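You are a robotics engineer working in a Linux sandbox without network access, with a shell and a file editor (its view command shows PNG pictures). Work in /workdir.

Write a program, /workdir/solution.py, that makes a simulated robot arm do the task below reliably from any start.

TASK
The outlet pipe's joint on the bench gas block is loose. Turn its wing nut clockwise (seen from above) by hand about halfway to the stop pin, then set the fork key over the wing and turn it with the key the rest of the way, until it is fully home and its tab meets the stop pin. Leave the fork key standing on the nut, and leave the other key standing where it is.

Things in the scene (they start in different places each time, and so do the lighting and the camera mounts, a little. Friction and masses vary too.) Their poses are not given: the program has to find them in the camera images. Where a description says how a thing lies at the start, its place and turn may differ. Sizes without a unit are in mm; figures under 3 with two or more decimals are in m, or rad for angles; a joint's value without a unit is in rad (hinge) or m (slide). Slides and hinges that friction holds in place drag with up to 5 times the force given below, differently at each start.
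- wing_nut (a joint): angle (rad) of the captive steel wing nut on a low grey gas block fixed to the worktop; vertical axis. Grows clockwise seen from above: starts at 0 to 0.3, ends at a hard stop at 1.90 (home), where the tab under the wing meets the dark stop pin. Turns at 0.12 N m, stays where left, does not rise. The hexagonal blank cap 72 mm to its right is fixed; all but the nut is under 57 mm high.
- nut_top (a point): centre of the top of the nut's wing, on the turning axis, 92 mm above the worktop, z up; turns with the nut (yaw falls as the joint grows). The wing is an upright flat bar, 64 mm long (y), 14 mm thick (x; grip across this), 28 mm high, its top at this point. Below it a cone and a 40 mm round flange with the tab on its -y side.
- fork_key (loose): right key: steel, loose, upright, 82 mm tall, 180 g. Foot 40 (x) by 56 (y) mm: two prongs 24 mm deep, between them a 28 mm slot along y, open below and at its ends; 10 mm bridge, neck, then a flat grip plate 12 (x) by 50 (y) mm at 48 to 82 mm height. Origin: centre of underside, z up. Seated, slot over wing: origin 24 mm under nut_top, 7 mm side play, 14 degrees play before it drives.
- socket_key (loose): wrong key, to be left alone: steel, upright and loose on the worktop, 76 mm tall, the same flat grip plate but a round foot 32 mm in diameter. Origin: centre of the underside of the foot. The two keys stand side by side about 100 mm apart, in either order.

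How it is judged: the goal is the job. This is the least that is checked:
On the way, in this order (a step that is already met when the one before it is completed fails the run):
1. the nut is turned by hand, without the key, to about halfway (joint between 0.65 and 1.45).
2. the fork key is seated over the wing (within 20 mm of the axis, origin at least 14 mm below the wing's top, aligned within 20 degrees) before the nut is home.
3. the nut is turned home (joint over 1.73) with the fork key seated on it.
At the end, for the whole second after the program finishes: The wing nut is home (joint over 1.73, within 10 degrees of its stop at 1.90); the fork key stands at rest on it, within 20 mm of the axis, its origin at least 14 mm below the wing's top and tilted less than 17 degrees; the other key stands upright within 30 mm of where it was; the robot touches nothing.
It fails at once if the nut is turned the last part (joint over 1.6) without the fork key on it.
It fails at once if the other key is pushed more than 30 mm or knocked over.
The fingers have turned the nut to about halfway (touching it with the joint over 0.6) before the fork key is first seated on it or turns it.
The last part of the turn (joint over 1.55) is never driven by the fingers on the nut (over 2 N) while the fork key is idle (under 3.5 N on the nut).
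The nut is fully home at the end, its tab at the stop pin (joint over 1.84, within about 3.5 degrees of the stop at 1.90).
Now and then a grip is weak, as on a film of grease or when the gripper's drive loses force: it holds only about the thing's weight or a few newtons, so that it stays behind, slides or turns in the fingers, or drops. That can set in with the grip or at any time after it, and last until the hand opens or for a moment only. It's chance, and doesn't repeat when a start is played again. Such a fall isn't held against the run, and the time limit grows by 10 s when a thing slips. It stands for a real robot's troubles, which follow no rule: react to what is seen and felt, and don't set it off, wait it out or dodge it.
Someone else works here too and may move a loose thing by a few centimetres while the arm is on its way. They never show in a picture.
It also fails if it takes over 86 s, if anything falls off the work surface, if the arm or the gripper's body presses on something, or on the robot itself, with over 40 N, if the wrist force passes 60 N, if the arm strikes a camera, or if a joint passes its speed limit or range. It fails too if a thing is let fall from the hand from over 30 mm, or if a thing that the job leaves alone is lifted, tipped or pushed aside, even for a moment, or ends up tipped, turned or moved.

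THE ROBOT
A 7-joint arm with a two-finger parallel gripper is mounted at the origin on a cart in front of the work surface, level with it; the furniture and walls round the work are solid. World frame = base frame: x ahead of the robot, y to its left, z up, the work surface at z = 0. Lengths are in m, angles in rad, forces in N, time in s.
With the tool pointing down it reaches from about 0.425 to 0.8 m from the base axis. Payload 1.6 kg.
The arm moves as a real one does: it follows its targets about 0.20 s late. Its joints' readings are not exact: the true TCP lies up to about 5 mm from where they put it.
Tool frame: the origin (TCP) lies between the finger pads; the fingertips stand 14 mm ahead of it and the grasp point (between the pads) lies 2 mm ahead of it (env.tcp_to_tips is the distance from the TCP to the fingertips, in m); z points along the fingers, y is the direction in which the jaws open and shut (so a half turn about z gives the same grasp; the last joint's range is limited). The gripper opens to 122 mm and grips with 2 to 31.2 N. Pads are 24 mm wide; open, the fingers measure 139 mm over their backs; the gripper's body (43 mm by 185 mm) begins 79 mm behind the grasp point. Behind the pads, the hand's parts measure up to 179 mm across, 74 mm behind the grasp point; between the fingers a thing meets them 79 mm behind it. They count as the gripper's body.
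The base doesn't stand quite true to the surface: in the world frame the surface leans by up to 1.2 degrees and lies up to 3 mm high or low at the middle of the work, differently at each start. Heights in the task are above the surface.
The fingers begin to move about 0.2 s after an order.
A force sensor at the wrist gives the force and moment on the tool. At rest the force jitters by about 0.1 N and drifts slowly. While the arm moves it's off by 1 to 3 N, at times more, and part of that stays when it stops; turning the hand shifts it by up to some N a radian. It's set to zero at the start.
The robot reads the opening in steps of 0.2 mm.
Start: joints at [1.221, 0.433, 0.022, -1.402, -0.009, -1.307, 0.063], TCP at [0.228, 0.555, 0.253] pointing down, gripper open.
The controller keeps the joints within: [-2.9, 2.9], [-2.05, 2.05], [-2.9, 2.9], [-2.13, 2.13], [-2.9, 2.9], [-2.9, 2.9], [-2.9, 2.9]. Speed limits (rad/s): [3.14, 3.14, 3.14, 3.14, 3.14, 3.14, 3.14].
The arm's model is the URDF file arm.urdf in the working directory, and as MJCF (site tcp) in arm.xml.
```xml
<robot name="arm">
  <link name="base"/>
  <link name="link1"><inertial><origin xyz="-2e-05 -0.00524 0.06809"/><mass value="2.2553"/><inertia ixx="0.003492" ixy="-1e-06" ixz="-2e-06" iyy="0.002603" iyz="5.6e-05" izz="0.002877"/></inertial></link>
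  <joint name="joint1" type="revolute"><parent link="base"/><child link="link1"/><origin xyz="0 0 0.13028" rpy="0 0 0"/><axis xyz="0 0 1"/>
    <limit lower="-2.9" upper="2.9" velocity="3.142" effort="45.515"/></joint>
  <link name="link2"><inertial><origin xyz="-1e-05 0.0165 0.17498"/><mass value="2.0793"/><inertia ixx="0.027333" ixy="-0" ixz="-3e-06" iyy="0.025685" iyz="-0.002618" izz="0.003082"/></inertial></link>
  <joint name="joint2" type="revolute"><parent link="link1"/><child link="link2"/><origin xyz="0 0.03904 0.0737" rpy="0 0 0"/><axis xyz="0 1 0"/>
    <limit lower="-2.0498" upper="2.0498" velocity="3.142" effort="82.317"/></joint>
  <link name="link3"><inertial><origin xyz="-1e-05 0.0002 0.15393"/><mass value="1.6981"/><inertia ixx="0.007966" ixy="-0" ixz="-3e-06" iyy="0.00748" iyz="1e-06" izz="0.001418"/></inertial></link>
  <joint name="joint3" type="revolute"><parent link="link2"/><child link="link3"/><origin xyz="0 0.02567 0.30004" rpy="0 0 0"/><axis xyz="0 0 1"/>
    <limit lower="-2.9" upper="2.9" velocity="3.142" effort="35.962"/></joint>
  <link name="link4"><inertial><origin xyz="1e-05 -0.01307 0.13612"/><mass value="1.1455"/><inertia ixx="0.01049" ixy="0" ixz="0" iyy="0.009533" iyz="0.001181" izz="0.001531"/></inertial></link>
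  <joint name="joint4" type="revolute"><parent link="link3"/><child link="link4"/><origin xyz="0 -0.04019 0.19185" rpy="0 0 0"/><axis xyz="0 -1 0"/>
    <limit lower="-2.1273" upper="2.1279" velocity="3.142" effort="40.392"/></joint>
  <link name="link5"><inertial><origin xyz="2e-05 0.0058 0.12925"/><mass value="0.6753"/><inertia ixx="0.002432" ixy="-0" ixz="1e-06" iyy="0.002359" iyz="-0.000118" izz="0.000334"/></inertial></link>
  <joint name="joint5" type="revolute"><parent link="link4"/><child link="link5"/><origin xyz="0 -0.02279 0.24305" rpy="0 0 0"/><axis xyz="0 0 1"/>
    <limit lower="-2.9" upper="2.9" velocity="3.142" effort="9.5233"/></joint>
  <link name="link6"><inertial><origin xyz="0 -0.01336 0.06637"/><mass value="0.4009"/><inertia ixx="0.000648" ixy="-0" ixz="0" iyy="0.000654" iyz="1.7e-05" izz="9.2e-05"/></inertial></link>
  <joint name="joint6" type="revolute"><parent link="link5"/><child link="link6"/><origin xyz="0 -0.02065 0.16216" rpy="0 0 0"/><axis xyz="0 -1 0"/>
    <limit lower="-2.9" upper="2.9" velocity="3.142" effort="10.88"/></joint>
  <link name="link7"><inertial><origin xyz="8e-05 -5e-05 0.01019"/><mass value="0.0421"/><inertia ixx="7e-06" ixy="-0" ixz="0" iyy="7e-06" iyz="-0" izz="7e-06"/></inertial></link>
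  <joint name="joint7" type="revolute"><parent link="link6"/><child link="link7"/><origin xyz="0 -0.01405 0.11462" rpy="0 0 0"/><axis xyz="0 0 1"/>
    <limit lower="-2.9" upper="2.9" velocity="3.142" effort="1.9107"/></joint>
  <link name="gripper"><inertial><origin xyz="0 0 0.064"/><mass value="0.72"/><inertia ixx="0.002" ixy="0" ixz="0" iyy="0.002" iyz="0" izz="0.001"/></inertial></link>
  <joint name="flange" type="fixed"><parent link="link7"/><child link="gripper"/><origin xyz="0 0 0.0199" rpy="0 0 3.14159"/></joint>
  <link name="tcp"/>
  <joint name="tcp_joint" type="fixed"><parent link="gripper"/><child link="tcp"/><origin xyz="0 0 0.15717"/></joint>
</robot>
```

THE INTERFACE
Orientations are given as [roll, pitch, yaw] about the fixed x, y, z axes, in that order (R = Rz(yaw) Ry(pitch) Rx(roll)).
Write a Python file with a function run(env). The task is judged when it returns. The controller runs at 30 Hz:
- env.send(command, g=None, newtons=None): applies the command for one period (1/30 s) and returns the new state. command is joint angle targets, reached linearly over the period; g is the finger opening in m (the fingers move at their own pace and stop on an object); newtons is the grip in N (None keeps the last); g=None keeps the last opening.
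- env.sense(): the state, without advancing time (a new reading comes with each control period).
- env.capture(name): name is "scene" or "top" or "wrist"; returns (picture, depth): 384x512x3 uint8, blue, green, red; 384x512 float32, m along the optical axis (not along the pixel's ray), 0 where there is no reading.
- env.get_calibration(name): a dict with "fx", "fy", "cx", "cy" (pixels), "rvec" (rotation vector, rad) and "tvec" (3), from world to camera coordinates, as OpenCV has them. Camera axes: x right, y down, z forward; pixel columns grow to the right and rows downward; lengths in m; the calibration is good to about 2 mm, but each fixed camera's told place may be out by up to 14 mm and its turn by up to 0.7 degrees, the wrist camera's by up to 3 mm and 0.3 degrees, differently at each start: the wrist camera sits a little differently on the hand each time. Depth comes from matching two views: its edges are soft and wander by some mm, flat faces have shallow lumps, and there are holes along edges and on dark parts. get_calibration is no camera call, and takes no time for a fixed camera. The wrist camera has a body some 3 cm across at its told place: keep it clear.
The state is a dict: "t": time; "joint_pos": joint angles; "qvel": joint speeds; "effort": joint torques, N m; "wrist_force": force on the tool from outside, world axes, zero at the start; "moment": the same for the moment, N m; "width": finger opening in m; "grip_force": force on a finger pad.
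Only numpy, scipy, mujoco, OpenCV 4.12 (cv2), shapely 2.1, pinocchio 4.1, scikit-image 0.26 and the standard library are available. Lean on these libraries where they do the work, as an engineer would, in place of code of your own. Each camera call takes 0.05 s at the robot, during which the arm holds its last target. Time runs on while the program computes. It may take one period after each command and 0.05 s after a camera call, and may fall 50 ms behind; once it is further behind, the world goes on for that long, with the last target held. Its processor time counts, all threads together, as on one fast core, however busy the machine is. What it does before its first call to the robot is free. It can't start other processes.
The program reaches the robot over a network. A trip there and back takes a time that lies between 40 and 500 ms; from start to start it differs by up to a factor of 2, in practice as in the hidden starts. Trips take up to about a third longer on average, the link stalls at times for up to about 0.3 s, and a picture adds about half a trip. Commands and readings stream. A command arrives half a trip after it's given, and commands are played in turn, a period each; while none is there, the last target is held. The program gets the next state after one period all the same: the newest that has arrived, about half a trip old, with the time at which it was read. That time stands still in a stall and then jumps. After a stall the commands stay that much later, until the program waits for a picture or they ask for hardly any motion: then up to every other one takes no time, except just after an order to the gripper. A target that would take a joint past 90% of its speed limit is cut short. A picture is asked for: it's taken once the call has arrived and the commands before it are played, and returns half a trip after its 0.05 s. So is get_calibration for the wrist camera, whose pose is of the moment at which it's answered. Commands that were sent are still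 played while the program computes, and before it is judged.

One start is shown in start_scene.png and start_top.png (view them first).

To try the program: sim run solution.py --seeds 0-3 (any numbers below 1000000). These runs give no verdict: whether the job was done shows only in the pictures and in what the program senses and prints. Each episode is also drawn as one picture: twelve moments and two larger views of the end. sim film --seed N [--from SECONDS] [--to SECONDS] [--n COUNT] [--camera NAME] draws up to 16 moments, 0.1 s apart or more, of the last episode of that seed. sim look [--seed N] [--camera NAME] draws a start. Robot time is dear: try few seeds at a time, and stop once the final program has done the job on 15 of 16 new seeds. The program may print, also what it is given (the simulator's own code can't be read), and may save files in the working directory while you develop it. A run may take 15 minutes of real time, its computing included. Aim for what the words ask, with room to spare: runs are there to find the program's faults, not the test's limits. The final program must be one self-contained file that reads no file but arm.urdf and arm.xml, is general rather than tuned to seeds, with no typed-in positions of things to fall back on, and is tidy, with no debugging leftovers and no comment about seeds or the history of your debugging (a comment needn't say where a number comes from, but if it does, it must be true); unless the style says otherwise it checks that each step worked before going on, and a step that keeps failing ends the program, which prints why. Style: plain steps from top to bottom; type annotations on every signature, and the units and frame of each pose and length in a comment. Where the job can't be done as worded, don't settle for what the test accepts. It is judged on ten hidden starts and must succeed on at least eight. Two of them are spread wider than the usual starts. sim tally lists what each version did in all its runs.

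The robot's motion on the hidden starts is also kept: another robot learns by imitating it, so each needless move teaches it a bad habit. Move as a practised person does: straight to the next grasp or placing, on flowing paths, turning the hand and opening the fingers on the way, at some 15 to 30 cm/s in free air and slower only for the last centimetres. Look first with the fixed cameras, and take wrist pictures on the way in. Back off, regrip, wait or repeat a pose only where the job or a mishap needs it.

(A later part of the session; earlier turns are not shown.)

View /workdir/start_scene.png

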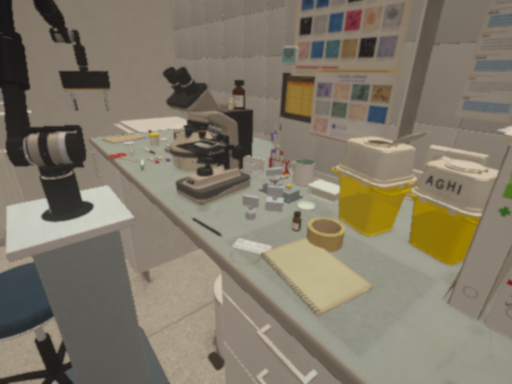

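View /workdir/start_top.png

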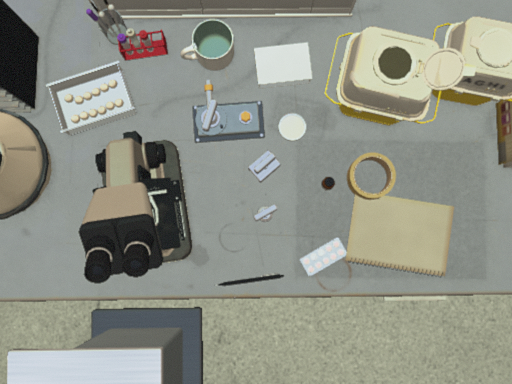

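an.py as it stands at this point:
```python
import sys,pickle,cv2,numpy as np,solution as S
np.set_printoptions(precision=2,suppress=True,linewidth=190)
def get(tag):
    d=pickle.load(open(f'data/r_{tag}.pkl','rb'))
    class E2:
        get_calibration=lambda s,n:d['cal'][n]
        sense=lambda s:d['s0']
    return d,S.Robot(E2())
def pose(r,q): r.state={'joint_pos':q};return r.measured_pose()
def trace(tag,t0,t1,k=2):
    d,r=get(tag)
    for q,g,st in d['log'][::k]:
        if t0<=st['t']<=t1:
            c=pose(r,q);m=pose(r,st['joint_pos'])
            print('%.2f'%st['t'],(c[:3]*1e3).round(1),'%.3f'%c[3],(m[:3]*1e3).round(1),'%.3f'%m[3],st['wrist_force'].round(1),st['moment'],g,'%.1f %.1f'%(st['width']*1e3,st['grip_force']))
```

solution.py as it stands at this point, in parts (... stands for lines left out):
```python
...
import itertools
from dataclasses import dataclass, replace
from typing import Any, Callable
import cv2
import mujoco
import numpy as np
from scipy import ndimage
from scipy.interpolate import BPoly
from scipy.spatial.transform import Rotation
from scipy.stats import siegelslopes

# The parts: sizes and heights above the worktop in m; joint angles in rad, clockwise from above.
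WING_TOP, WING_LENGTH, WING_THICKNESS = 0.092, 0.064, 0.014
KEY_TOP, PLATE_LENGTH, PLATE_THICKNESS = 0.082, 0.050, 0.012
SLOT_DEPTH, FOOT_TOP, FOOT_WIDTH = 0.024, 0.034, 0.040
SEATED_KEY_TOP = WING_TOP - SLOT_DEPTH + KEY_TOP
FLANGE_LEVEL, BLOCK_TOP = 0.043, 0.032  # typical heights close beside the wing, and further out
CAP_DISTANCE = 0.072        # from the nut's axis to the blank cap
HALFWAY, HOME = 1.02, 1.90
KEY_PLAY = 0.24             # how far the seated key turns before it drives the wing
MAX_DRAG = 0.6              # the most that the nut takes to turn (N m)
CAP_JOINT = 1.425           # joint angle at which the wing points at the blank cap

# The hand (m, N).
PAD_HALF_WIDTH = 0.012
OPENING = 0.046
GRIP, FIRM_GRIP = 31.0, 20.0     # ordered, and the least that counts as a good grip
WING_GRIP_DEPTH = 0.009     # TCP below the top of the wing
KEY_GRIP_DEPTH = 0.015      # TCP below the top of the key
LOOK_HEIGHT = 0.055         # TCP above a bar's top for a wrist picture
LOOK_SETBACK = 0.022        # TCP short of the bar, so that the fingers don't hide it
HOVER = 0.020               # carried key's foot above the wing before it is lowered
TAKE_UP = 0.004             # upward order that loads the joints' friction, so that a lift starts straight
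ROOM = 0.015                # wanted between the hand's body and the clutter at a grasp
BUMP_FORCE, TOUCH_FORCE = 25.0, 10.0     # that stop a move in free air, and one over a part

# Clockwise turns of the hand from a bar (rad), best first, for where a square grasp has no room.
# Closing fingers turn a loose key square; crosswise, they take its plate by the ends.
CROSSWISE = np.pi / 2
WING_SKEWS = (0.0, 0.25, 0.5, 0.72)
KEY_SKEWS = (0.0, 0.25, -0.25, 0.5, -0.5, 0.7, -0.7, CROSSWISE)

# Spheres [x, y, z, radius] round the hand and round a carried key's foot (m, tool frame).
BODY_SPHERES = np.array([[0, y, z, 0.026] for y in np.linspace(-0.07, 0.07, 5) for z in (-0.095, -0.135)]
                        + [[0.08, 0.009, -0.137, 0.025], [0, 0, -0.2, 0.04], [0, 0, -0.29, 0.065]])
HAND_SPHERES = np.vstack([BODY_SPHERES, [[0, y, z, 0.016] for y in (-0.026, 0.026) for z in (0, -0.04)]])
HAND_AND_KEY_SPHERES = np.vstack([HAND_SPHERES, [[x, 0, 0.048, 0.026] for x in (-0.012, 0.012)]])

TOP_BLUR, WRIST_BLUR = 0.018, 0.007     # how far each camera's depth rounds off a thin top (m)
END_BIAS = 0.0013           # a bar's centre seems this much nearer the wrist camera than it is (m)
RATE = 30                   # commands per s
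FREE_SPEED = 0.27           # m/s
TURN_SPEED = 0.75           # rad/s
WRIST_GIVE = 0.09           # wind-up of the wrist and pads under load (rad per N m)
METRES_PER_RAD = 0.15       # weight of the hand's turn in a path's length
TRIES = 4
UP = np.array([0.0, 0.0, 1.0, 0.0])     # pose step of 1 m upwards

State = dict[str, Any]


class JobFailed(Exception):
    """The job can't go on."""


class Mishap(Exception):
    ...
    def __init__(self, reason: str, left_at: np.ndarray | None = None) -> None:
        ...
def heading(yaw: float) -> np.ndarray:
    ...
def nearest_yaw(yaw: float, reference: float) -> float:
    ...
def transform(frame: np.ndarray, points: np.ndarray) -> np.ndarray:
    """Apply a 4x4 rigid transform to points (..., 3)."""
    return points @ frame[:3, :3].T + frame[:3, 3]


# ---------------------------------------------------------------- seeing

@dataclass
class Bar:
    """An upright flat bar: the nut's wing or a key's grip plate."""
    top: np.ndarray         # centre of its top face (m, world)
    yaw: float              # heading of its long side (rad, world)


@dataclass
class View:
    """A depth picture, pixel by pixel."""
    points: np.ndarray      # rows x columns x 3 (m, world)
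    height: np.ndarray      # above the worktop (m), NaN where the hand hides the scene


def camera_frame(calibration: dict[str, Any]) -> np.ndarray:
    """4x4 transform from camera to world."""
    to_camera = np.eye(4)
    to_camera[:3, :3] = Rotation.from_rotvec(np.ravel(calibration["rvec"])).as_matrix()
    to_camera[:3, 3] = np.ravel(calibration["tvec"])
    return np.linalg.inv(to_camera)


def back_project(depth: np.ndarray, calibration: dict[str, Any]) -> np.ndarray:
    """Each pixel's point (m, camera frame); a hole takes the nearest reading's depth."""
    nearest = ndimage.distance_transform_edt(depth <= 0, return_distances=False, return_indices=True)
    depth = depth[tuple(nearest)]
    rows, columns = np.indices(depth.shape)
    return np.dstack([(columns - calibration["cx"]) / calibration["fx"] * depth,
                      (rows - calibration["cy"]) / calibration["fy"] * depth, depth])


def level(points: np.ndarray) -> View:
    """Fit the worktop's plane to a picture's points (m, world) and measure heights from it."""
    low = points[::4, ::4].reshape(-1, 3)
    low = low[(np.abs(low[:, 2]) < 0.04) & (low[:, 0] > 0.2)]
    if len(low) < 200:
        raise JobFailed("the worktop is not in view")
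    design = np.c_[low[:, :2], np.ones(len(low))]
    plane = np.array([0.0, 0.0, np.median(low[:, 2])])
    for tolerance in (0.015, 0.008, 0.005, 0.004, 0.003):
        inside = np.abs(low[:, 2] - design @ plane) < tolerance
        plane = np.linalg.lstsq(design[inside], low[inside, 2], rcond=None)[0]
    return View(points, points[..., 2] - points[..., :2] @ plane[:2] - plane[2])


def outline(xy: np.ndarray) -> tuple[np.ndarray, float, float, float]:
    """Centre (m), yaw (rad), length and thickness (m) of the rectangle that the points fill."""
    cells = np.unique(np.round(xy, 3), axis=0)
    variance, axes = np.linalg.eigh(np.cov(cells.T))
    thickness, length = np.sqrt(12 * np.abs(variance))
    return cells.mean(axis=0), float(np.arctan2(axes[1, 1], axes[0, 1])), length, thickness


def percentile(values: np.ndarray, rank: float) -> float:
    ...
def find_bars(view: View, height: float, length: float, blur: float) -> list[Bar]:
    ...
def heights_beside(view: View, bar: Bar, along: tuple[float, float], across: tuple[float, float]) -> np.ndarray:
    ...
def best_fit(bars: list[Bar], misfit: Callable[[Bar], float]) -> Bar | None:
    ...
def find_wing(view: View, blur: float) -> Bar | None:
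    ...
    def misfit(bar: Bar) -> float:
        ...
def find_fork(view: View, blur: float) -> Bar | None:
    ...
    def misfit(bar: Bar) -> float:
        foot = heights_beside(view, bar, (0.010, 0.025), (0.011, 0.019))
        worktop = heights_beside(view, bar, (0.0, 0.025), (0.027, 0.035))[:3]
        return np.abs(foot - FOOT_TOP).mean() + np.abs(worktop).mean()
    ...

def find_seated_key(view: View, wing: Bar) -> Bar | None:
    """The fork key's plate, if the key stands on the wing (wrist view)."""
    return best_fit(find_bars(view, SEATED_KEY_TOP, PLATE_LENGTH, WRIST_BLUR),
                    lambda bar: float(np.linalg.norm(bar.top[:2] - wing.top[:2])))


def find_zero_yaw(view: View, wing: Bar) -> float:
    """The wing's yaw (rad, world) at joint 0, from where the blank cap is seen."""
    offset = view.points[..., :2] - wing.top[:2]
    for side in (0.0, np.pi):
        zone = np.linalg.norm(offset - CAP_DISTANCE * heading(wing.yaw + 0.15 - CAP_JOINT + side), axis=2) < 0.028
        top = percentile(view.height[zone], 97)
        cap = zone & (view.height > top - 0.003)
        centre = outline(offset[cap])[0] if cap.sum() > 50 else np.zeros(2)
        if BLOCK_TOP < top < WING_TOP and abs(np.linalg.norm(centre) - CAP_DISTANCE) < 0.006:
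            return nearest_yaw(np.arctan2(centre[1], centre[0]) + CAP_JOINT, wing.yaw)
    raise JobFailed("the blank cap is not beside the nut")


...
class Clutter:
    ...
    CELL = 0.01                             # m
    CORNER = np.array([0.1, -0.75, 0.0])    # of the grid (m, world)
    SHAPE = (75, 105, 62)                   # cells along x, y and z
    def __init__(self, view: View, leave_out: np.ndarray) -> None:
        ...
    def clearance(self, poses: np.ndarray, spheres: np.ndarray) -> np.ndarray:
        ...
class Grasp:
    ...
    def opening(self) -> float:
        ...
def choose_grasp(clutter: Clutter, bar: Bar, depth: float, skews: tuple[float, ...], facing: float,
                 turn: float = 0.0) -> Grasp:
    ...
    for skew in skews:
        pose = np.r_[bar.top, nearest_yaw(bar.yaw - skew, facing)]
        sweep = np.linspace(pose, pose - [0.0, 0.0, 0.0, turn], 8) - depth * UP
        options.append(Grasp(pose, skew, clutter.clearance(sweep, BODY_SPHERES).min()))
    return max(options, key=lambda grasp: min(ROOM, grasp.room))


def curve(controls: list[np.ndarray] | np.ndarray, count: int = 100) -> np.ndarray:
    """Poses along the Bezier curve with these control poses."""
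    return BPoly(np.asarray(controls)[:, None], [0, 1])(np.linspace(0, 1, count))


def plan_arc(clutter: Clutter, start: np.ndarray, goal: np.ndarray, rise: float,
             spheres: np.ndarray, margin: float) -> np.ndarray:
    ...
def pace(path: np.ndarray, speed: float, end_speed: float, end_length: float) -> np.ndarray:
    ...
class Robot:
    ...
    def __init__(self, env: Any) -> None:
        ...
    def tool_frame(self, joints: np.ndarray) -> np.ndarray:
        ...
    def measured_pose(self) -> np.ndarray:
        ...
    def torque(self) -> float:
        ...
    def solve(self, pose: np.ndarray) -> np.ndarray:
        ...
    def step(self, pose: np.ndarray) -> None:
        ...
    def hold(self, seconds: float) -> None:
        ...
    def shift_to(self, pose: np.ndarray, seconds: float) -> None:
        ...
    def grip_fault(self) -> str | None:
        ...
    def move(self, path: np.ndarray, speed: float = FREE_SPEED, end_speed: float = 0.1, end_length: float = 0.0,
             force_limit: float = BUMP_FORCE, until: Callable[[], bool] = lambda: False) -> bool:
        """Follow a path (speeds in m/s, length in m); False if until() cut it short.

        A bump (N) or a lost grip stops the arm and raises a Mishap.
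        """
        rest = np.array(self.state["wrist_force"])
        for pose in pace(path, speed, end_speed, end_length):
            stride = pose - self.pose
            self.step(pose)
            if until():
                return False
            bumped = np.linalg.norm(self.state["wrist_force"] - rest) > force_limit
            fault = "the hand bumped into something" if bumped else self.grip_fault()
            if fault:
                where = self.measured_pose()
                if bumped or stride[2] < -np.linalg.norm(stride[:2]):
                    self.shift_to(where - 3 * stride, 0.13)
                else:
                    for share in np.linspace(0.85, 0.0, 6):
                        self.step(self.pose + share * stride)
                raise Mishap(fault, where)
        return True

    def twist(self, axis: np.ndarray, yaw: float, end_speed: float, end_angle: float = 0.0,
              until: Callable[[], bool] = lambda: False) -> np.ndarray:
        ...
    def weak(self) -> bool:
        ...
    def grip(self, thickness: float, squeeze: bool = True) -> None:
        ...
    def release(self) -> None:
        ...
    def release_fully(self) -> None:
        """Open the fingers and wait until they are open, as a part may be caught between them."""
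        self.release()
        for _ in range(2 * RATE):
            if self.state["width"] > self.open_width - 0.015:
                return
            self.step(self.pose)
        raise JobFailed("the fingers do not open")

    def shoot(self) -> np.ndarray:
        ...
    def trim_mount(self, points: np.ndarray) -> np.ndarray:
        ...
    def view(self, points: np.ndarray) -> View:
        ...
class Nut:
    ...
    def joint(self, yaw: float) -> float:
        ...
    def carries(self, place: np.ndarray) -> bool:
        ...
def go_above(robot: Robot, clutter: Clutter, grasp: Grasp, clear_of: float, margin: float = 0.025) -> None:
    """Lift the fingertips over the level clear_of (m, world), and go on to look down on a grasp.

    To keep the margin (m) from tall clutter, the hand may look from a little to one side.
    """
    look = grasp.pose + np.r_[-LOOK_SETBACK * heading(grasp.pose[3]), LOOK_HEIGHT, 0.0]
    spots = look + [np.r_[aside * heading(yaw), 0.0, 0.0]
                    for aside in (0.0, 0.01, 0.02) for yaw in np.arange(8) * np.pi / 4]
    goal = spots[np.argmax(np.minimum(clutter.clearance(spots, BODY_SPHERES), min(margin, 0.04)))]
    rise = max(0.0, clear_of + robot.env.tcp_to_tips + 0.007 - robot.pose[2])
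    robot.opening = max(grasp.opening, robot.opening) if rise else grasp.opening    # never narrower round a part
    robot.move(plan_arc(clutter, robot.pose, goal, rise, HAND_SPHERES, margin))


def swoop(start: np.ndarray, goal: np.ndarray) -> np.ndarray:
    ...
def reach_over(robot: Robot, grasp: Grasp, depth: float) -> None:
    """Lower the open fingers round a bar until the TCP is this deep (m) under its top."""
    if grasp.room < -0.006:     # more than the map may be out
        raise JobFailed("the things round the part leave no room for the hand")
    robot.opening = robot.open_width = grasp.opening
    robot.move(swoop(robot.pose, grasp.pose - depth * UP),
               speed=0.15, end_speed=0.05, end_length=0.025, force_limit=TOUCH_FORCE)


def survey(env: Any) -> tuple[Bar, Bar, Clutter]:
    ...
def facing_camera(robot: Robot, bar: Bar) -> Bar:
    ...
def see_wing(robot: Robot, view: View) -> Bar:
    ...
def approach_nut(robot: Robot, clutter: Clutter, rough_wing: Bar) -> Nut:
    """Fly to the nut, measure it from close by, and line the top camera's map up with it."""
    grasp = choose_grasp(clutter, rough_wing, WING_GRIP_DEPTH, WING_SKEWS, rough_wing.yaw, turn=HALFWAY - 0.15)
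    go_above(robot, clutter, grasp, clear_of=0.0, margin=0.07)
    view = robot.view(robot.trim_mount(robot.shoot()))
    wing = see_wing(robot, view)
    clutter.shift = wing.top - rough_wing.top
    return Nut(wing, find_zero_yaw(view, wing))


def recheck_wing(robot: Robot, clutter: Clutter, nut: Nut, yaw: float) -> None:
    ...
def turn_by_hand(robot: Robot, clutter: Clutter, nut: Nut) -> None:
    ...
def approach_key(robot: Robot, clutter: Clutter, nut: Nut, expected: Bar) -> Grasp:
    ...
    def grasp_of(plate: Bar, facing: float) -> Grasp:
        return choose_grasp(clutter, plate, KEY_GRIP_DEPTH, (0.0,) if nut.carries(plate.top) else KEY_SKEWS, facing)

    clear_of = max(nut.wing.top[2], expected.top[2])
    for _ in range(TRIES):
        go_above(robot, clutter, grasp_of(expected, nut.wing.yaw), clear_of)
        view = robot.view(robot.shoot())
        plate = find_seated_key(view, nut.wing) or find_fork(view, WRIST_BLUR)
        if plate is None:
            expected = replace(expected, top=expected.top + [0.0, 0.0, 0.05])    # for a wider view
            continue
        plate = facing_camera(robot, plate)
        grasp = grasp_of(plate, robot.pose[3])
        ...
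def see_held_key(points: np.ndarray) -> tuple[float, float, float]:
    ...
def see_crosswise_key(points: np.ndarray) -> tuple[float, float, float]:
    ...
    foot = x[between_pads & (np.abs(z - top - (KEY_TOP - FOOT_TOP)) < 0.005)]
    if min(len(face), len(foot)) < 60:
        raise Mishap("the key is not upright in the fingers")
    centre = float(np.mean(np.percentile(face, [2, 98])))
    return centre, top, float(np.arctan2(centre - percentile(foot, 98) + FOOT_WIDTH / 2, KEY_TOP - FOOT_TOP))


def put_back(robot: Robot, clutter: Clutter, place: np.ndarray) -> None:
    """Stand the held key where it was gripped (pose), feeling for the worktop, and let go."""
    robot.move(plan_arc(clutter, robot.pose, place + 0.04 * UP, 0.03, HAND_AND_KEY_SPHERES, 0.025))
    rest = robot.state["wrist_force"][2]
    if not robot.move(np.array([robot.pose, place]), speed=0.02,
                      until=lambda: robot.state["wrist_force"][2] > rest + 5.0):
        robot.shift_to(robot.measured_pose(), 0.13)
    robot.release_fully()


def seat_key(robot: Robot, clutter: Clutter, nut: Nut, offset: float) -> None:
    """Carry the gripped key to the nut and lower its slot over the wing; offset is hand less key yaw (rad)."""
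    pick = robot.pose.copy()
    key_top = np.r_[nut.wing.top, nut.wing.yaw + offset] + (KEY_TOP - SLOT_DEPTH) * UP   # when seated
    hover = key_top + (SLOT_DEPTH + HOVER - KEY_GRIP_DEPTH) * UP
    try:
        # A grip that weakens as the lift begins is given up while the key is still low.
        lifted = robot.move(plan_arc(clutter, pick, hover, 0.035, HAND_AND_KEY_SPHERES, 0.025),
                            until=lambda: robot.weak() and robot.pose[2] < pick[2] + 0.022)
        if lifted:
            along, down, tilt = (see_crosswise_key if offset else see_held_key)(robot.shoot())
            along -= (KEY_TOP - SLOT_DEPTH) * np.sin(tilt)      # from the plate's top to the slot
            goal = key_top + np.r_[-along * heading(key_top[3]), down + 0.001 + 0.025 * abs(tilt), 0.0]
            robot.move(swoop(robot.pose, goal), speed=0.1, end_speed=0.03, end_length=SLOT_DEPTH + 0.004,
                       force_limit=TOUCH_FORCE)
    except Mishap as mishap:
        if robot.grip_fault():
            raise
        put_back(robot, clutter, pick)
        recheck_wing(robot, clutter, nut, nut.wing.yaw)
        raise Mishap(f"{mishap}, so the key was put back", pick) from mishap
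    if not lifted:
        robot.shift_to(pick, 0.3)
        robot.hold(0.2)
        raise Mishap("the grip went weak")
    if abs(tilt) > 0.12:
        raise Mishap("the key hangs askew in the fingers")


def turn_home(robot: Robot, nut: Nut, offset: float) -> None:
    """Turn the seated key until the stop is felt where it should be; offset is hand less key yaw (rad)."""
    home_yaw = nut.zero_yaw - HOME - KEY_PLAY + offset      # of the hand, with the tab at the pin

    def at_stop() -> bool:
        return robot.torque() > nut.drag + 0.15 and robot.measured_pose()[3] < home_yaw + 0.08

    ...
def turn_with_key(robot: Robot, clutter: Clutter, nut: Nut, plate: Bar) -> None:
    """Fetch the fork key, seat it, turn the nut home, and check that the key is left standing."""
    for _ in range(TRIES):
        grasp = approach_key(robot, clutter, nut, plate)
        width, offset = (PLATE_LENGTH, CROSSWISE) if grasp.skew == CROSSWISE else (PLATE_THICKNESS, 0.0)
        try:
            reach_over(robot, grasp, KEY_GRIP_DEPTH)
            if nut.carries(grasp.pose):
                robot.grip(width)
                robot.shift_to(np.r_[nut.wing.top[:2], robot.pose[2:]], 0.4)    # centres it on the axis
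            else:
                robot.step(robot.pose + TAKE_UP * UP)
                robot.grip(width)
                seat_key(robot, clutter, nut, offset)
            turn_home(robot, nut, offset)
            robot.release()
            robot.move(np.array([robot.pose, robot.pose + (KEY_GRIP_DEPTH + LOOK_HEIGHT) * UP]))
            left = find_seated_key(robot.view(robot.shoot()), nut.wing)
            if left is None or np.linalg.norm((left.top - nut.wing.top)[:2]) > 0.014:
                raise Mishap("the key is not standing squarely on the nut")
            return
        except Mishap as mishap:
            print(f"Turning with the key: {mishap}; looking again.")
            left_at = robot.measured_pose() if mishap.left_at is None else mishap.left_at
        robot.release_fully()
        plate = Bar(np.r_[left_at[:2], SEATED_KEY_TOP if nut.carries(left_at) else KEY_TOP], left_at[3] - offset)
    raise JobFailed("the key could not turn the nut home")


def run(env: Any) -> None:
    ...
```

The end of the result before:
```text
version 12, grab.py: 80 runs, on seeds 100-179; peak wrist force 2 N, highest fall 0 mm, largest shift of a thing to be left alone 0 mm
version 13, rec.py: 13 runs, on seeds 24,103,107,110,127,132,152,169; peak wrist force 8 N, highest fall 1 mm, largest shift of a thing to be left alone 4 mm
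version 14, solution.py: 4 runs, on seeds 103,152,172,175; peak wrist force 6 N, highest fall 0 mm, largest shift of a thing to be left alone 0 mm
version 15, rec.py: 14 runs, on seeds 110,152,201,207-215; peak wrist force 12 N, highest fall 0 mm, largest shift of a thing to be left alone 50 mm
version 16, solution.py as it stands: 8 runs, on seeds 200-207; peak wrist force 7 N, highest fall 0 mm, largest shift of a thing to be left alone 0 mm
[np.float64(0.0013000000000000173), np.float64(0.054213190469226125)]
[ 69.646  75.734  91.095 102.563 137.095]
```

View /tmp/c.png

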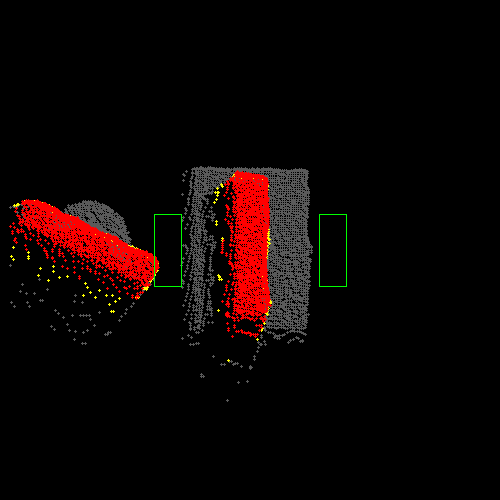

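```bash
cd /workdir && cp solution.py /tmp/v_cross.py && python - <<'E'
s=open('solution.py').read()
def rep(a,b):
    global s
    assert s.count(a)==1,(s.count(a),a)
    s=s.replace(a,b)
rep("PAD_HALF_WIDTH = 0.012\n","PAD_HALF_WIDTH, FINGER_THICKNESS = 0.012, 0.009\n")
rep("SLOT_DEPTH, FOOT_TOP, FOOT_WIDTH = 0.024, 0.034, 0.040","SLOT_DEPTH, FOOT_TOP, FOOT_WIDTH, FOOT_LENGTH = 0.024, 0.034, 0.040, 0.056")
rep('''ROOM = 0.015                # wanted between the hand's body and the clutter at a grasp
''','''ROOM, FINGER_ROOM = 0.015, 0.007    # wanted round the hand's body and round the fingers at a grasp
''')
a=s.index("# Clockwise turns of the hand");b=s.index("# Spheres [x")
s=s[:a]+'''# Ways to come down over a bar, best first: the hand's clockwise skew from it (rad) and opening (m).
# Closing fingers turn a loose key square; crosswise, they take its plate by the ends.
CROSSWISE = np.pi / 2
WING_WAYS = [(0.0, OPENING), (0.25, 0.054), (0.5, 0.061), (0.72, 0.068)]
KEY_WAYS = [(0.0, OPENING), (0.0, 0.036), (0.0, 0.026), (0.25, 0.054), (-0.25, 0.054), (0.5, 0.061),
            (-0.5, 0.061), (0.7, 0.067), (-0.7, 0.067), (CROSSWISE, 0.076)]

'''+s[b:]
rep("UP = np.array([0.0, 0.0, 1.0, 0.0])     # pose step of 1 m upwards\n","UP = np.array([0.0, 0.0, 1.0, 0.0])     # pose step of 1 m upwards\nNO_POINTS = np.empty((0, 2))\n")
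rep('''def find_zero_yaw(''','''def find_neighbours(view: View, plate: Bar) -> np.ndarray:
    """Points [x, y] (m, world) of the things round a key that reach up to the gripping fingertips."""
    offset = view.points[..., :2] - plate.top[:2]
    tall = view.height > 0.048
    own = (tall & (np.abs(offset @ heading(plate.yaw)) < PLATE_LENGTH / 2 + 0.004)
           & (np.abs(offset @ heading(plate.yaw + np.pi / 2)) < PLATE_THICKNESS / 2 + 0.004))
    own = ndimage.maximum_filter(own, size=15)      # with its soft edges
    return view.points[ndimage.binary_opening(tall & ~own) & (np.linalg.norm(offset, axis=2) < 0.08)][:, :2]


def find_zero_yaw(''')
a=s.index('@dataclass\nclass Grasp');b=s.index('def curve(')
s=s[:a]+'''@dataclass
class Grasp:
    """How the hand comes down over a bar: square, or in another way that keeps it clear of the clutter."""
    pose: np.ndarray            # with the TCP at the centre of the bar's top
    skew: float = 0.0           # of the hand from the bar, clockwise (rad)
    opening: float = OPENING    # of the fingers on the way in (m)
    room: float = 1.0           # share of the wanted room that the body and the fingers have
    lift: float = 0.035         # straight rise that takes the key clear of its neighbours (m)


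def finger_gap(grasp: Grasp, neighbours: np.ndarray) -> float:
    """The gap (m) from neighbours (m, world) to the fingers, and to the key's foot if they turn it."""
    offset = neighbours - grasp.pose[:2]
    gaps = np.maximum(np.abs(offset @ heading(grasp.pose[3])) - PAD_HALF_WIDTH,
                      np.abs(offset @ heading(grasp.pose[3] + np.pi / 2)) - grasp.opening / 2 - FINGER_THICKNESS)
    if grasp.skew not in (0.0, CROSSWISE):
        gaps = np.minimum(gaps, np.linalg.norm(offset, axis=1) - np.hypot(FOOT_WIDTH, FOOT_LENGTH) / 2)
    return float(gaps.min(initial=np.inf))


def choose_grasp(clutter: Clutter, bar: Bar, depth: float, ways: list[tuple[float, float]], facing: float,
                 turn: float = 0.0, neighbours: np.ndarray = NO_POINTS) -> Grasp:
    """The first of these ways to take a bar that leaves room, or else the roomiest.

    The TCP goes to this depth (m) under the bar's top, its yaw as near to facing as a half turn
    can bring it, and then makes this clockwise turn (rad). neighbours are [x, y] (m, world).
    """
    options = []
    for skew, opening in ways:
        grasp = Grasp(np.r_[bar.top, nearest_yaw(bar.yaw - skew, facing)], skew, opening)
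        sweep = np.linspace(grasp.pose, grasp.pose - [0.0, 0.0, 0.0, turn], 8) - depth * UP
        grasp.room = min(1.0, clutter.clearance(sweep, BODY_SPHERES).min() / ROOM,
                         finger_gap(grasp, neighbours) / FINGER_ROOM)
        options.append(grasp)
    best = max(options, key=lambda grasp: grasp.room)
    if np.any(np.linalg.norm(neighbours - bar.top[:2], axis=1) < 0.055):
        best.lift = KEY_TOP
    return best


'''+s[b:]
rep("if grasp.room < -0.006:     # more than the map may be out","if grasp.room < -0.3:       # an overlap of more than the pictures may be out")
s=s.replace("WING_SKEWS","WING_WAYS")
rep('''until: Callable[[], bool] = lambda: False) -> bool:
        """Follow a path (speeds in m/s, length in m); False if until() cut it short.

        A bump (N) or a lost grip stops the arm and raises a Mishap.
        """''','''until: Callable[[], bool] = lambda: False,
             opening_above: tuple[float, float] | None = None) -> bool:
        """Follow a path (speeds in m/s, length in m); False if until() cut it short.

        opening_above is a finger opening (m) and the TCP's level (m, world) from which it is ordered.
        A bump (N) or a lost grip stops the arm and raises a Mishap.
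        """''')
rep('''            stride = pose - self.pose
''','''            if opening_above and self.pose[2] >= opening_above[1]:
                self.opening = opening_above[0]
            stride = pose - self.pose
''')
rep('''    rise = max(0.0, clear_of + robot.env.tcp_to_tips + 0.007 - robot.pose[2])
    robot.opening = max(grasp.opening, robot.opening) if rise else grasp.opening    # never narrower round a part
    robot.move(plan_arc(clutter, robot.pose, goal, rise, HAND_SPHERES, margin))
''','''    clear = clear_of + robot.env.tcp_to_tips + 0.007
    robot.move(plan_arc(clutter, robot.pose, goal, max(0.0, clear - robot.pose[2]), HAND_SPHERES, margin),
               opening_above=(max(OPENING, grasp.opening), clear))
''')
rep('''        return choose_grasp(clutter, plate, KEY_GRIP_DEPTH, (0.0,) if nut.carries(plate.top) else KEY_SKEWS, facing)

    clear_of = max(nut.wing.top[2], expected.top[2])
''','''        if nut.carries(plate.top):
            return choose_grasp(clutter, plate, KEY_GRIP_DEPTH, KEY_WAYS[:1], facing)
        return choose_grasp(clutter, plate, KEY_GRIP_DEPTH, KEY_WAYS, facing, neighbours=neighbours)

    clear_of, neighbours = max(nut.wing.top[2], expected.top[2]), NO_POINTS
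''')
rep('''        plate = facing_camera(robot, plate)
''','''        plate, neighbours = facing_camera(robot, plate), find_neighbours(view, plate)
''')
rep('''def put_back(robot: Robot, clutter: Clutter, place: np.ndarray) -> None:
    """Stand the held key where it was gripped (pose), feeling for the worktop, and let go."""
    robot.move(plan_arc(clutter, robot.pose, place + 0.04 * UP, 0.03, HAND_AND_KEY_SPHERES, 0.025))
''','''def put_back(robot: Robot, clutter: Clutter, place: np.ndarray, lift: float) -> None:
    """Stand the held key where it was gripped (pose), from this far above (m), and let go."""
    robot.move(plan_arc(clutter, robot.pose, place + lift * UP, 0.03, HAND_AND_KEY_SPHERES, 0.025))
''')
rep("np.array([robot.pose, place]), speed=0.02,\n","np.array([robot.pose, place]), speed=0.08, end_speed=0.02, end_length=0.04,\n")
rep("put_back(robot, clutter, pick)","put_back(robot, clutter, pick, lift)")
rep('''nut: Nut, offset: float) -> None:
    """Carry the gripped key to the nut and lower its slot over the wing; offset is hand less key yaw (rad)."""''','''nut: Nut, lift: float, offset: float) -> None:
    """Lift the gripped key (m), carry it over and lower its slot on the wing; offset is hand less key yaw (rad)."""''')
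rep("pick, hover, 0.035,","pick, hover, lift,")
rep("seat_key(robot, clutter, nut, offset)\n","seat_key(robot, clutter, nut, grasp.lift, offset)\n                robot.open_width = max(OPENING, grasp.opening)\n")
rep('''self.state["width"] > self.open_width - 0.015''','''self.state["width"] > self.open_width - 0.008''')
open('solution.py','w').write(s)
E
awk 'length>120{print FILENAME": "FNR}' solution.py
cat > nb.py <<'E'
from an import *
import glob,time
for p in sorted(glob.glob('data/r_*.pkl')):
    t=p[7:-4];d,r=get(t)
    class E:
        get_calibration=lambda s,n:d['cal'][n]
        capture=lambda s,n:d['pics'][0][1]
    w0,f0,c=S.survey(E())
    n,im,st,i=d['pics'][1];r.state=st;r.pose=r.measured_pose();v=r.view(r.trim_mount(S.transform(r.mount,S.back_project(im[1],r.lens))));c.shift=S.see_wing(r,v).top-w0.top
    for n,im,st,i in d['pics'][2:4]:
        if st['grip_force']>5: continue
        r.state=st;r.pose=r.measured_pose();v=r.view(S.transform(r.mount,S.back_project(im[1],r.lens)));f=S.find_fork(v,.007)
        if f is None: print(t,'no fork');continue
        t0=time.time();nb=S.find_neighbours(v,f);f=S.facing_camera(r,f);g=S.choose_grasp(c,f,.015,S.KEY_WAYS,r.pose[3],neighbours=nb)
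        print(t,len(nb),'near %.0f'%(1e3*np.linalg.norm(nb-f.top[:2],axis=1).min(initial=1)),'look skew %.2f'%(f.yaw-r.pose[3]),'-> %.2f %.3f room %.2f lift %.3f gap %.3f'%(g.skew,g.opening,g.room,g.lift,S.finger_gap(g,nb)),'%.0f ms'%(1e3*(time.time()-t0)))
E
python nb.py
```

```text
0.33764 0 near 1000 look skew -0.02 -> 0.00 0.046 room 1.00 lift 0.035 gap inf 22 ms
0.33925 0 near 1000 look skew -0.14 -> 0.00 0.046 room 1.00 lift 0.035 gap inf 23 ms
0.34305 1657 near 62 look skew -0.83 -> 1.57 0.076 room 0.96 lift 0.035 gap 0.019 29 ms
0.34586 516 near 59 look skew 0.11 -> 0.00 0.046 room 1.00 lift 0.035 gap 0.019 25 ms
0.34626 0 near 1000 look skew -0.07 -> 0.00 0.046 room 1.00 lift 0.035 gap inf 24 ms
0.35272 0 near 1000 look skew -0.07 -> 0.00 0.046 room 1.00 lift 0.035 gap inf 25 ms
0.35480 2899 near 60 look skew 0.04 -> 0.00 0.046 room 1.00 lift 0.035 gap 0.029 21 ms
0.35883 517 near 69 look skew -0.13 -> 0.00 0.046 room 1.00 lift 0.035 gap 0.040 21 ms
0.35911 530 near 63 look skew 0.00 -> 0.00 0.046 room 1.00 lift 0.035 gap 0.031 26 ms
0.35946 564 near 67 look skew -0.02 -> 0.00 0.046 room 1.00 lift 0.035 gap 0.029 26 ms
0.36643 507 near 77 look skew 0.12 -> 0.00 0.046 room 1.00 lift 0.035 gap 0.056 21 ms
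0.37181 no fork
0.37181 3614 near 46 look skew -1.40 -> 1.57 0.076 room -0.00 lift 0.082 gap 0.020 27 ms
0.37669 301 near 78 look skew -0.13 -> 0.00 0.046 room 1.00 lift 0.035 gap 0.043 22 ms
0.37792 268 near 76 look skew -0.07 -> 0.00 0.046 room 1.00 lift 0.035 gap 0.033 19 ms
0.37930 2265 near 31 look skew 0.03 -> 0.00 0.026 room 1.00 lift 0.082 gap 0.008 20 ms
0.37930 635 near 34 look skew -0.01 -> 0.00 0.026 room 1.00 lift 0.082 gap 0.012 23 ms
0.38147 274 near 75 look skew 1.56 -> 1.57 0.076 room 1.00 lift 0.035 gap 0.044 26 ms
0.40078 0 near 1000 look skew 0.17 -> 0.00 0.046 room 1.00 lift 0.035 gap inf 19 ms
0.40139 26 near 77 look skew 0.11 -> 0.00 0.046 room 1.00 lift 0.035 gap 0.042 22 ms
```

```bash
cd /workdir && python -c "
from an import *
np.set_printoptions(precision=3)
for t in ('0.37181','0.38147','0.34305','0.37930','0.35480'):
  d,r=get(t)
  n,im,st,i=d['pics'][1];r.state=st;r.trim_mount(S.transform(r.mount,S.back_project(im[1],r.lens)))
  for j,(n,im,st,i) in enumerate(d['pics'][2:4]):
    if st['grip_force']>5: continue
    r.state=st;r.pose=r.measured_pose();v=r.view(S.transform(r.mount,S.back_project(im[1],r.lens)));print(t,j,r.pose)
    if t=='0.37181' and j==0: cv2.imwrite('/tmp/c.png',np.hstack([im[0],cv2.applyColorMap(np.clip(np.nan_to_num(v.height)*2500,0,255).astype(np.uint8),cv2.COLORMAP_TURBO)]))
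    for b in S.find_bars(v,.082,.05,.007):
      f=S.heights_beside(v,b,(.01,.025),(.011,.019));w=S.heights_beside(v,b,(0,.025),(.027,.035))[:3]
      print('   ',b.top,f,w,'%.3f'%(abs(f-.034).mean()+abs(w).mean()))
"
```

View /tmp/c.png

```text
0.37181 0 [ 0.459 -0.258  0.139 -1.388]
    [ 0.445 -0.262  0.083] [0.033 0.033 0.061 0.062] [0.    0.    0.017] 0.020
0.37181 1 [ 0.449 -0.257  0.188 -1.386]
    [ 0.445 -0.264  0.084] [0.033 0.033 0.051 0.056] [0.    0.    0.001] 0.011
0.38147 0 [ 0.424 -0.279  0.141 -1.205]
    [ 0.403 -0.393  0.077] [0.    0.    0.001 0.015] [-0.  0.  0.] 0.030
    [ 0.433 -0.299  0.083] [0.034 0.034 0.055 0.055] [-0.     0.     0.002] 0.011
    [ 0.412 -0.159  0.098] [0.063 0.075 0.087 0.087] [0.051 0.052] 0.095
0.34305 0 [ 0.517 -0.247  0.135 -1.577]
    [ 0.516 -0.269  0.081] [0.034 0.034 0.034 0.036] [0. 0. 0.] 0.001
0.37930 0 [ 0.398 -0.435  0.135  0.466]
    [ 0.406 -0.407  0.083] [0.033 0.033 0.033 0.034] [-0. -0. -0.] 0.001
    [ 0.382 -0.359  0.077] [-0.    -0.     0.     0.052] [-0.  0.  0.] 0.030
0.37930 1 [ 0.388 -0.426  0.137  0.496]
    [ 0.407 -0.408  0.083] [0.033 0.033 0.033 0.034] [-0. -0.  0.] 0.001
0.35480 0 [ 0.461 -0.384  0.137 -1.34 ]
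    [ 0.387 -0.447  0.073] [-0.     0.     0.053  0.054] [-0.    -0.     0.014] 0.032
    [ 0.455 -0.424  0.08 ] [0.033 0.033 0.033 0.034] [-0. -0.  0.] 0.001
```

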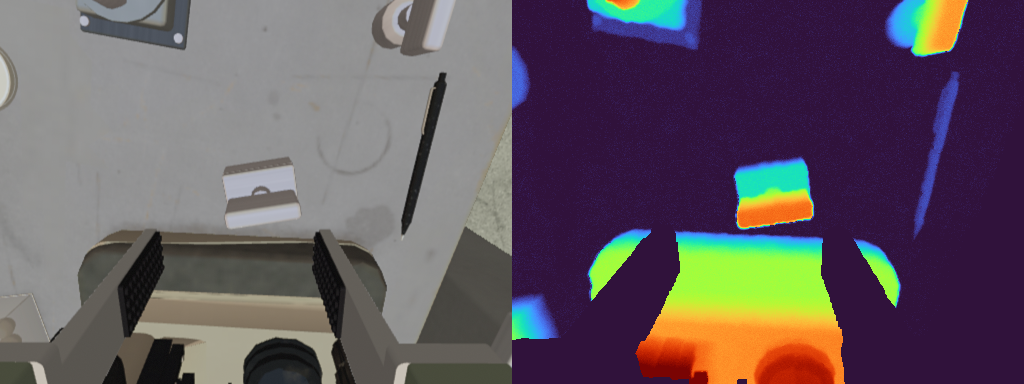

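```bash
cd /workdir && python - <<'E'
import importlib,numpy as np,off,solution as S
old={s:S.survey(off.load(s))[1].top for s in off.T}
s=open('solution.py').read()
a="        foot = heights_beside(view, bar, (0.010, 0.025), (0.011, 0.019))\n"
assert s.count(a)==1
open('solution.py','w').write(s.replace(a,a[:-1]+"[:2]     # the plate may hide the rest\n"))
importlib.reload(S)
print('max change',max(np.linalg.norm(S.survey(off.load(k))[1].top-v) for k,v in old.items()))
E
python nb.py | grep -c "no fork"; sim run solution.py --seeds 215,152,127,169 2>&1 | sed 's/peaks (.*limit)//'; sim tally | tail -1
```

```text
max change 0.0
0
seed 215: ran (24.71 s, 0.21 s of it while the program computed)
  : {'wrist_N': 5.43, 'joint_speed': 0.51}; upsets: ['fork_key was moved 25 mm at 5.4 s']
  printed:
    Stop felt at joint 1.91 rad.
    Done: the nut is home and the fork key stands on it.
seed 152: ran (24.74 s, 0.08 s of it while the program computed)
  : {'wrist_N': 2.45, 'joint_speed': 0.5}; upsets: ['fork_key was moved 19 mm at 5.4 s']
  printed:
    Stop felt at joint 1.89 rad.
    Done: the nut is home and the fork key stands on it.
seed 127: ran (27.07 s, 0.18 s of it while the program computed)
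  : {'wrist_N': 3.7, 'joint_speed': 0.56}
  printed:
    Stop felt at joint 1.91 rad.
    Done: the nut is home and the fork key stands on it.
seed 169: ran (27.08 s, 0.14 s of it while the program computed)
  : {'wrist_N': 4.82, 'joint_speed': 0.38}; upsets: ['fork_key was moved 21 mm at 6.9 s']
  printed:
    Stop felt at joint 1.90 rad.
    Done: the nut is home and the fork key stands on it.
seed 127 drawn, picture: /workdir/pics/film_200_127.png
seed 152 drawn, picture: /workdir/pics/film_200_152.png
seed 169 drawn, picture: /workdir/pics/film_200_169.png
seed 215 drawn, picture: /workdir/pics/film_200_215.png
4 run
version 17, solution.py as it stands: 4 runs, on seeds 127,152,169,215; peak wrist force 5 N, highest fall 0 mm, largest shift of a thing to be left alone 0 mm
```

```bash
cd /workdir && sim run solution.py --seeds 300-315 2>&1 | grep -v drawn | sed 's/peaks (.*limit)//'; sim tally | tail -1; python - <<'E'
import cv2,glob,os,numpy as np
t=[]
for s in range(300,316):
    im=cv2.imread(max(glob.glob(f'pics/film_*_{s}.png'),key=os.path.getmtime))[675:]
    a=cv2.resize(im[60:390,150:480],(230,230));b=cv2.resize(im[60:400,740:1080],(230,230))
    x=np.hstack([a,b]);cv2.putText(x,str(s),(4,20),0,.7,(0,255,255),2);t.append(x)
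cv2.imwrite('/tmp/end.png',np.vstack([np.hstack(t[i:i+4]) for i in range(0,16,4)]))
E
```

View /tmp/end.png

```text
seed 300: ran (26.78 s, 0.23 s of it while the program computed)
  : {'wrist_N': 6.65, 'joint_speed': 0.29}; upsets: ['fork_key was moved 15 mm at 12.2 s']
  printed:
    Stop felt at joint 1.92 rad.
    Done: the nut is home and the fork key stands on it.
seed 301: ran (26.3 s, 0.12 s of it while the program computed)
  : {'wrist_N': 5.11, 'joint_speed': 0.31}; upsets: ['fork_key was moved 23 mm at 5.9 s']
  printed:
    Stop felt at joint 1.93 rad.
    Done: the nut is home and the fork key stands on it.
seed 302: ran (26.52 s, 0.23 s of it while the program computed)
  : {'wrist_N': 10.81, 'joint_speed': 0.43}; upsets: ['fork_key was moved 35 mm at 6.1 s']
  printed:
    Stop felt at joint 1.89 rad.
    Done: the nut is home and the fork key stands on it.
seed 303: ran (24.78 s, 0.1 s of it while the program computed)
  : {'wrist_N': 5.11, 'joint_speed': 0.3}
  printed:
    Stop felt at joint 1.90 rad.
    Done: the nut is home and the fork key stands on it.
seed 304: ran (25.51 s, 0.12 s of it while the program computed)
  : {'wrist_N': 6.01, 'joint_speed': 0.34}
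  printed:
    Stop felt at joint 1.90 rad.
    Done: the nut is home and the fork key stands on it.
seed 305: ran (25.54 s, 0.18 s of it while the program computed)
  : {'wrist_N': 3.32, 'joint_speed': 0.33}; upsets: ['fork_key was moved 32 mm at 5.7 s']
  printed:
    Stop felt at joint 1.91 rad.
    Done: the nut is home and the fork key stands on it.
seed 306: ran (24.16 s, 0.11 s of it while the program computed)
  : {'wrist_N': 4.71, 'joint_speed': 0.3}; upsets: ['fork_key was moved 31 mm at 5.4 s']
  printed:
    Stop felt at joint 1.89 rad.
    Done: the nut is home and the fork key stands on it.
seed 307: ran (24.87 s, 0.23 s of it while the program computed)
  : {'wrist_N': 3.47, 'joint_speed': 0.26}
  printed:
    Stop felt at joint 1.88 rad.
    Done: the nut is home and the fork key stands on it.
seed 308: ran (25.18 s, 0.17 s of it while the program computed)
  : {'wrist_N': 3.46, 'joint_speed': 0.34}; upsets: ['fork_key was moved 21 mm at 5.3 s']
  printed:
    Stop felt at joint 1.92 rad.
    Done: the nut is home and the fork key stands on it.
seed 309: ran (26.53 s, 0.17 s of it while the program computed)
  : {'wrist_N': 7.24, 'joint_speed': 0.54}
  printed:
    Stop felt at joint 1.89 rad.
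    Done: the nut is home and the fork key stands on it.
seed 310: ran (24.43 s, 0.16 s of it while the program computed)
  : {'wrist_N': 4.91, 'joint_speed': 0.28}
  printed:
    Stop felt at joint 1.91 rad.
    Done: the nut is home and the fork key stands on it.
seed 311: ran (24.95 s, 0.16 s of it while the program computed)
  : {'wrist_N': 6.34, 'joint_speed': 0.3}
  printed:
    Stop felt at joint 1.90 rad.
    Done: the nut is home and the fork key stands on it.
seed 312: ran (25.67 s, 0.2 s of it while the program computed)
  : {'wrist_N': 7.49, 'joint_speed': 0.29}; upsets: ['fork_key was moved 31 mm at 11.8 s']
  printed:
    Stop felt at joint 1.90 rad.
    Done: the nut is home and the fork key stands on it.
seed 313: ran (26.0 s, 0.12 s of it while the program computed)
  : {'wrist_N': 6.96, 'joint_speed': 0.4}; upsets: ['fork_key was moved 16 mm at 5.5 s']
  printed:
    Stop felt at joint 1.92 rad.
    Done: the nut is home and the fork key stands on it.
seed 314: ran (25.71 s, 0.19 s of it while the program computed)
  : {'wrist_N': 5.98, 'joint_speed': 0.29}; upsets: ['fork_key was moved 18 mm at 5.7 s']
  printed:
    Stop felt at joint 1.91 rad.
    Done: the nut is home and the fork key stands on it.
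seed 315: ran (25.66 s, 0.15 s of it while the program computed)
  : {'wrist_N': 9.14, 'joint_speed': 0.44}
  printed:
    Stop felt at joint 1.89 rad.
    Done: the nut is home and the fork key stands on it.
16 run
version 17, solution.py as it stands: 20 runs, on seeds 127,152,169,215,300-315; peak wrist force 11 N, highest fall 1 mm, largest shift of a thing to be left alone 0 mm
```

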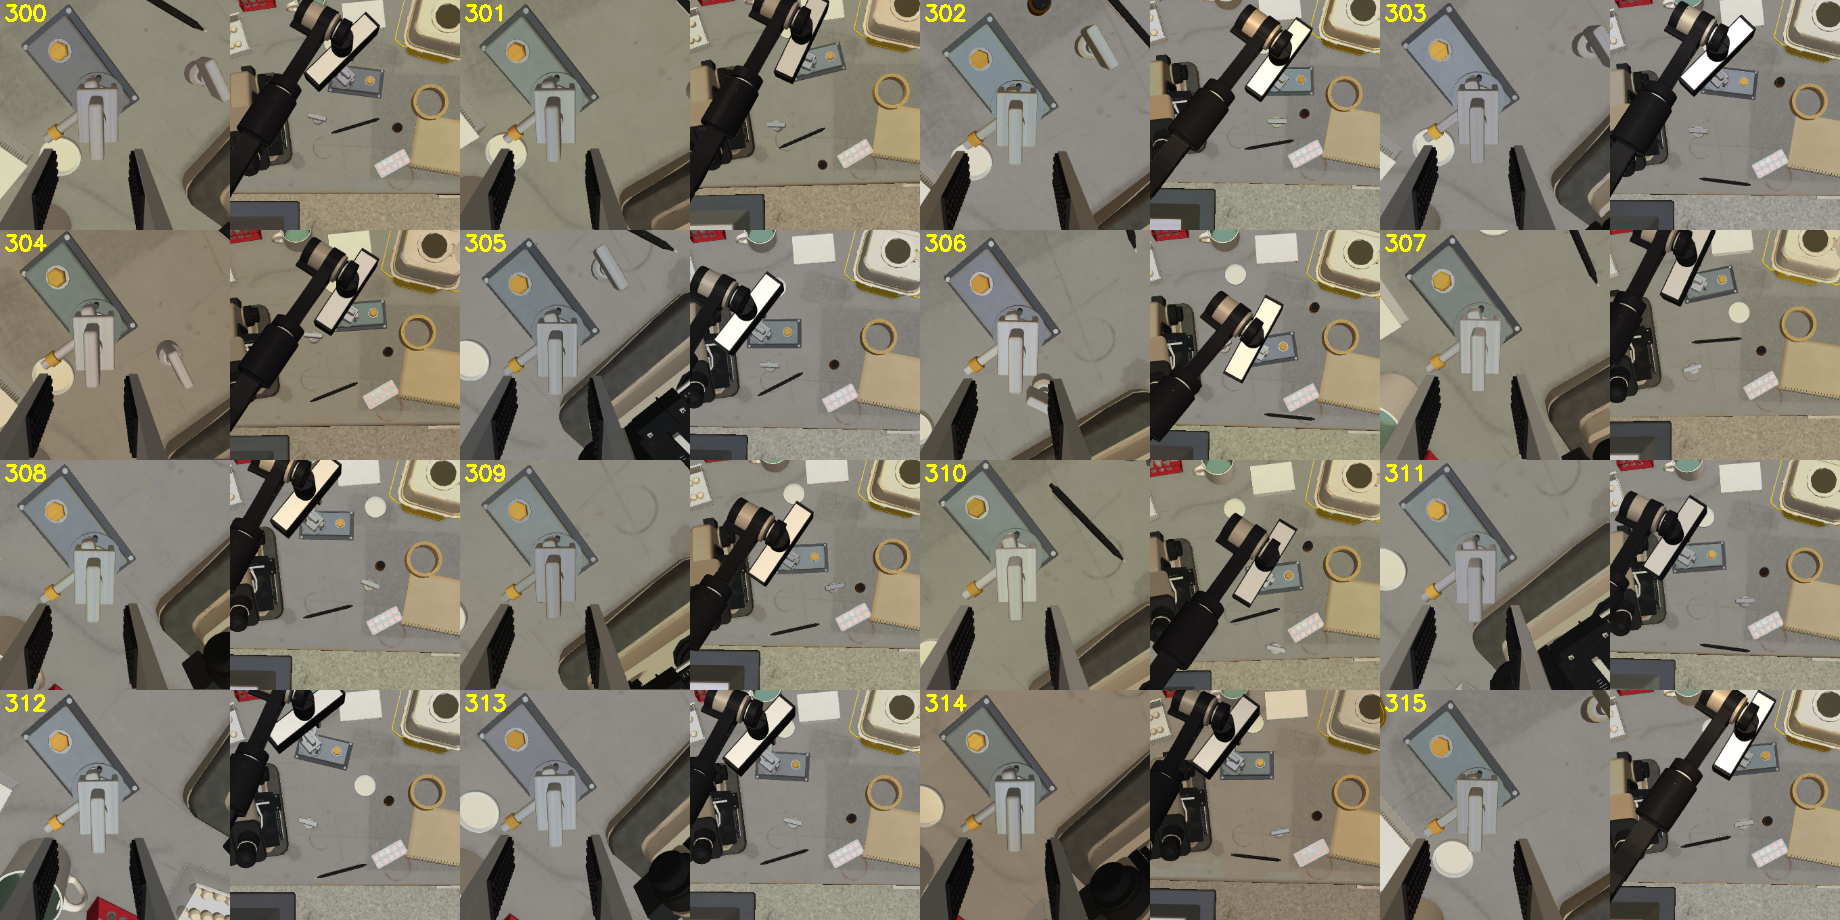

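```bash
cd /workdir && rm -rf data grab.py rec.py an.py off.py off3.py inj.py lift.py dif.py chk.py nb.py __pycache__; ls; grep -niE "seed|debug|todo|open\(|pickle" solution.py; awk 'length>120' solution.py; python - <<'E'
import ast,re
s=open('solution.py').read();t=ast.parse(s)
print('untyped:',[f.name for f in ast.walk(t) if isinstance(f,ast.FunctionDef) and (f.returns is None or any(a.annotation is None and a.arg!='self' for a in f.args.args))])
print('unused:',[n for n in set(re.findall(r'\b[A-Z][A-Z_]{2,}\b',s))|{f.name for f in ast.walk(t) if isinstance(f,ast.FunctionDef)} if len(re.findall(r'\b'+n+r'\b',s))<2])
E
sim tally | tail -1
```

```text
arm.urdf
arm.xml
pics
solution.py
start_scene.png
start_top.png
untyped: []
unused: ['run']
version 17, solution.py as it stands: 20 runs, on seeds 127,152,169,215,300-315; peak wrist force 11 N, highest fall 1 mm, largest shift of a thing to be left alone 0 mm
```

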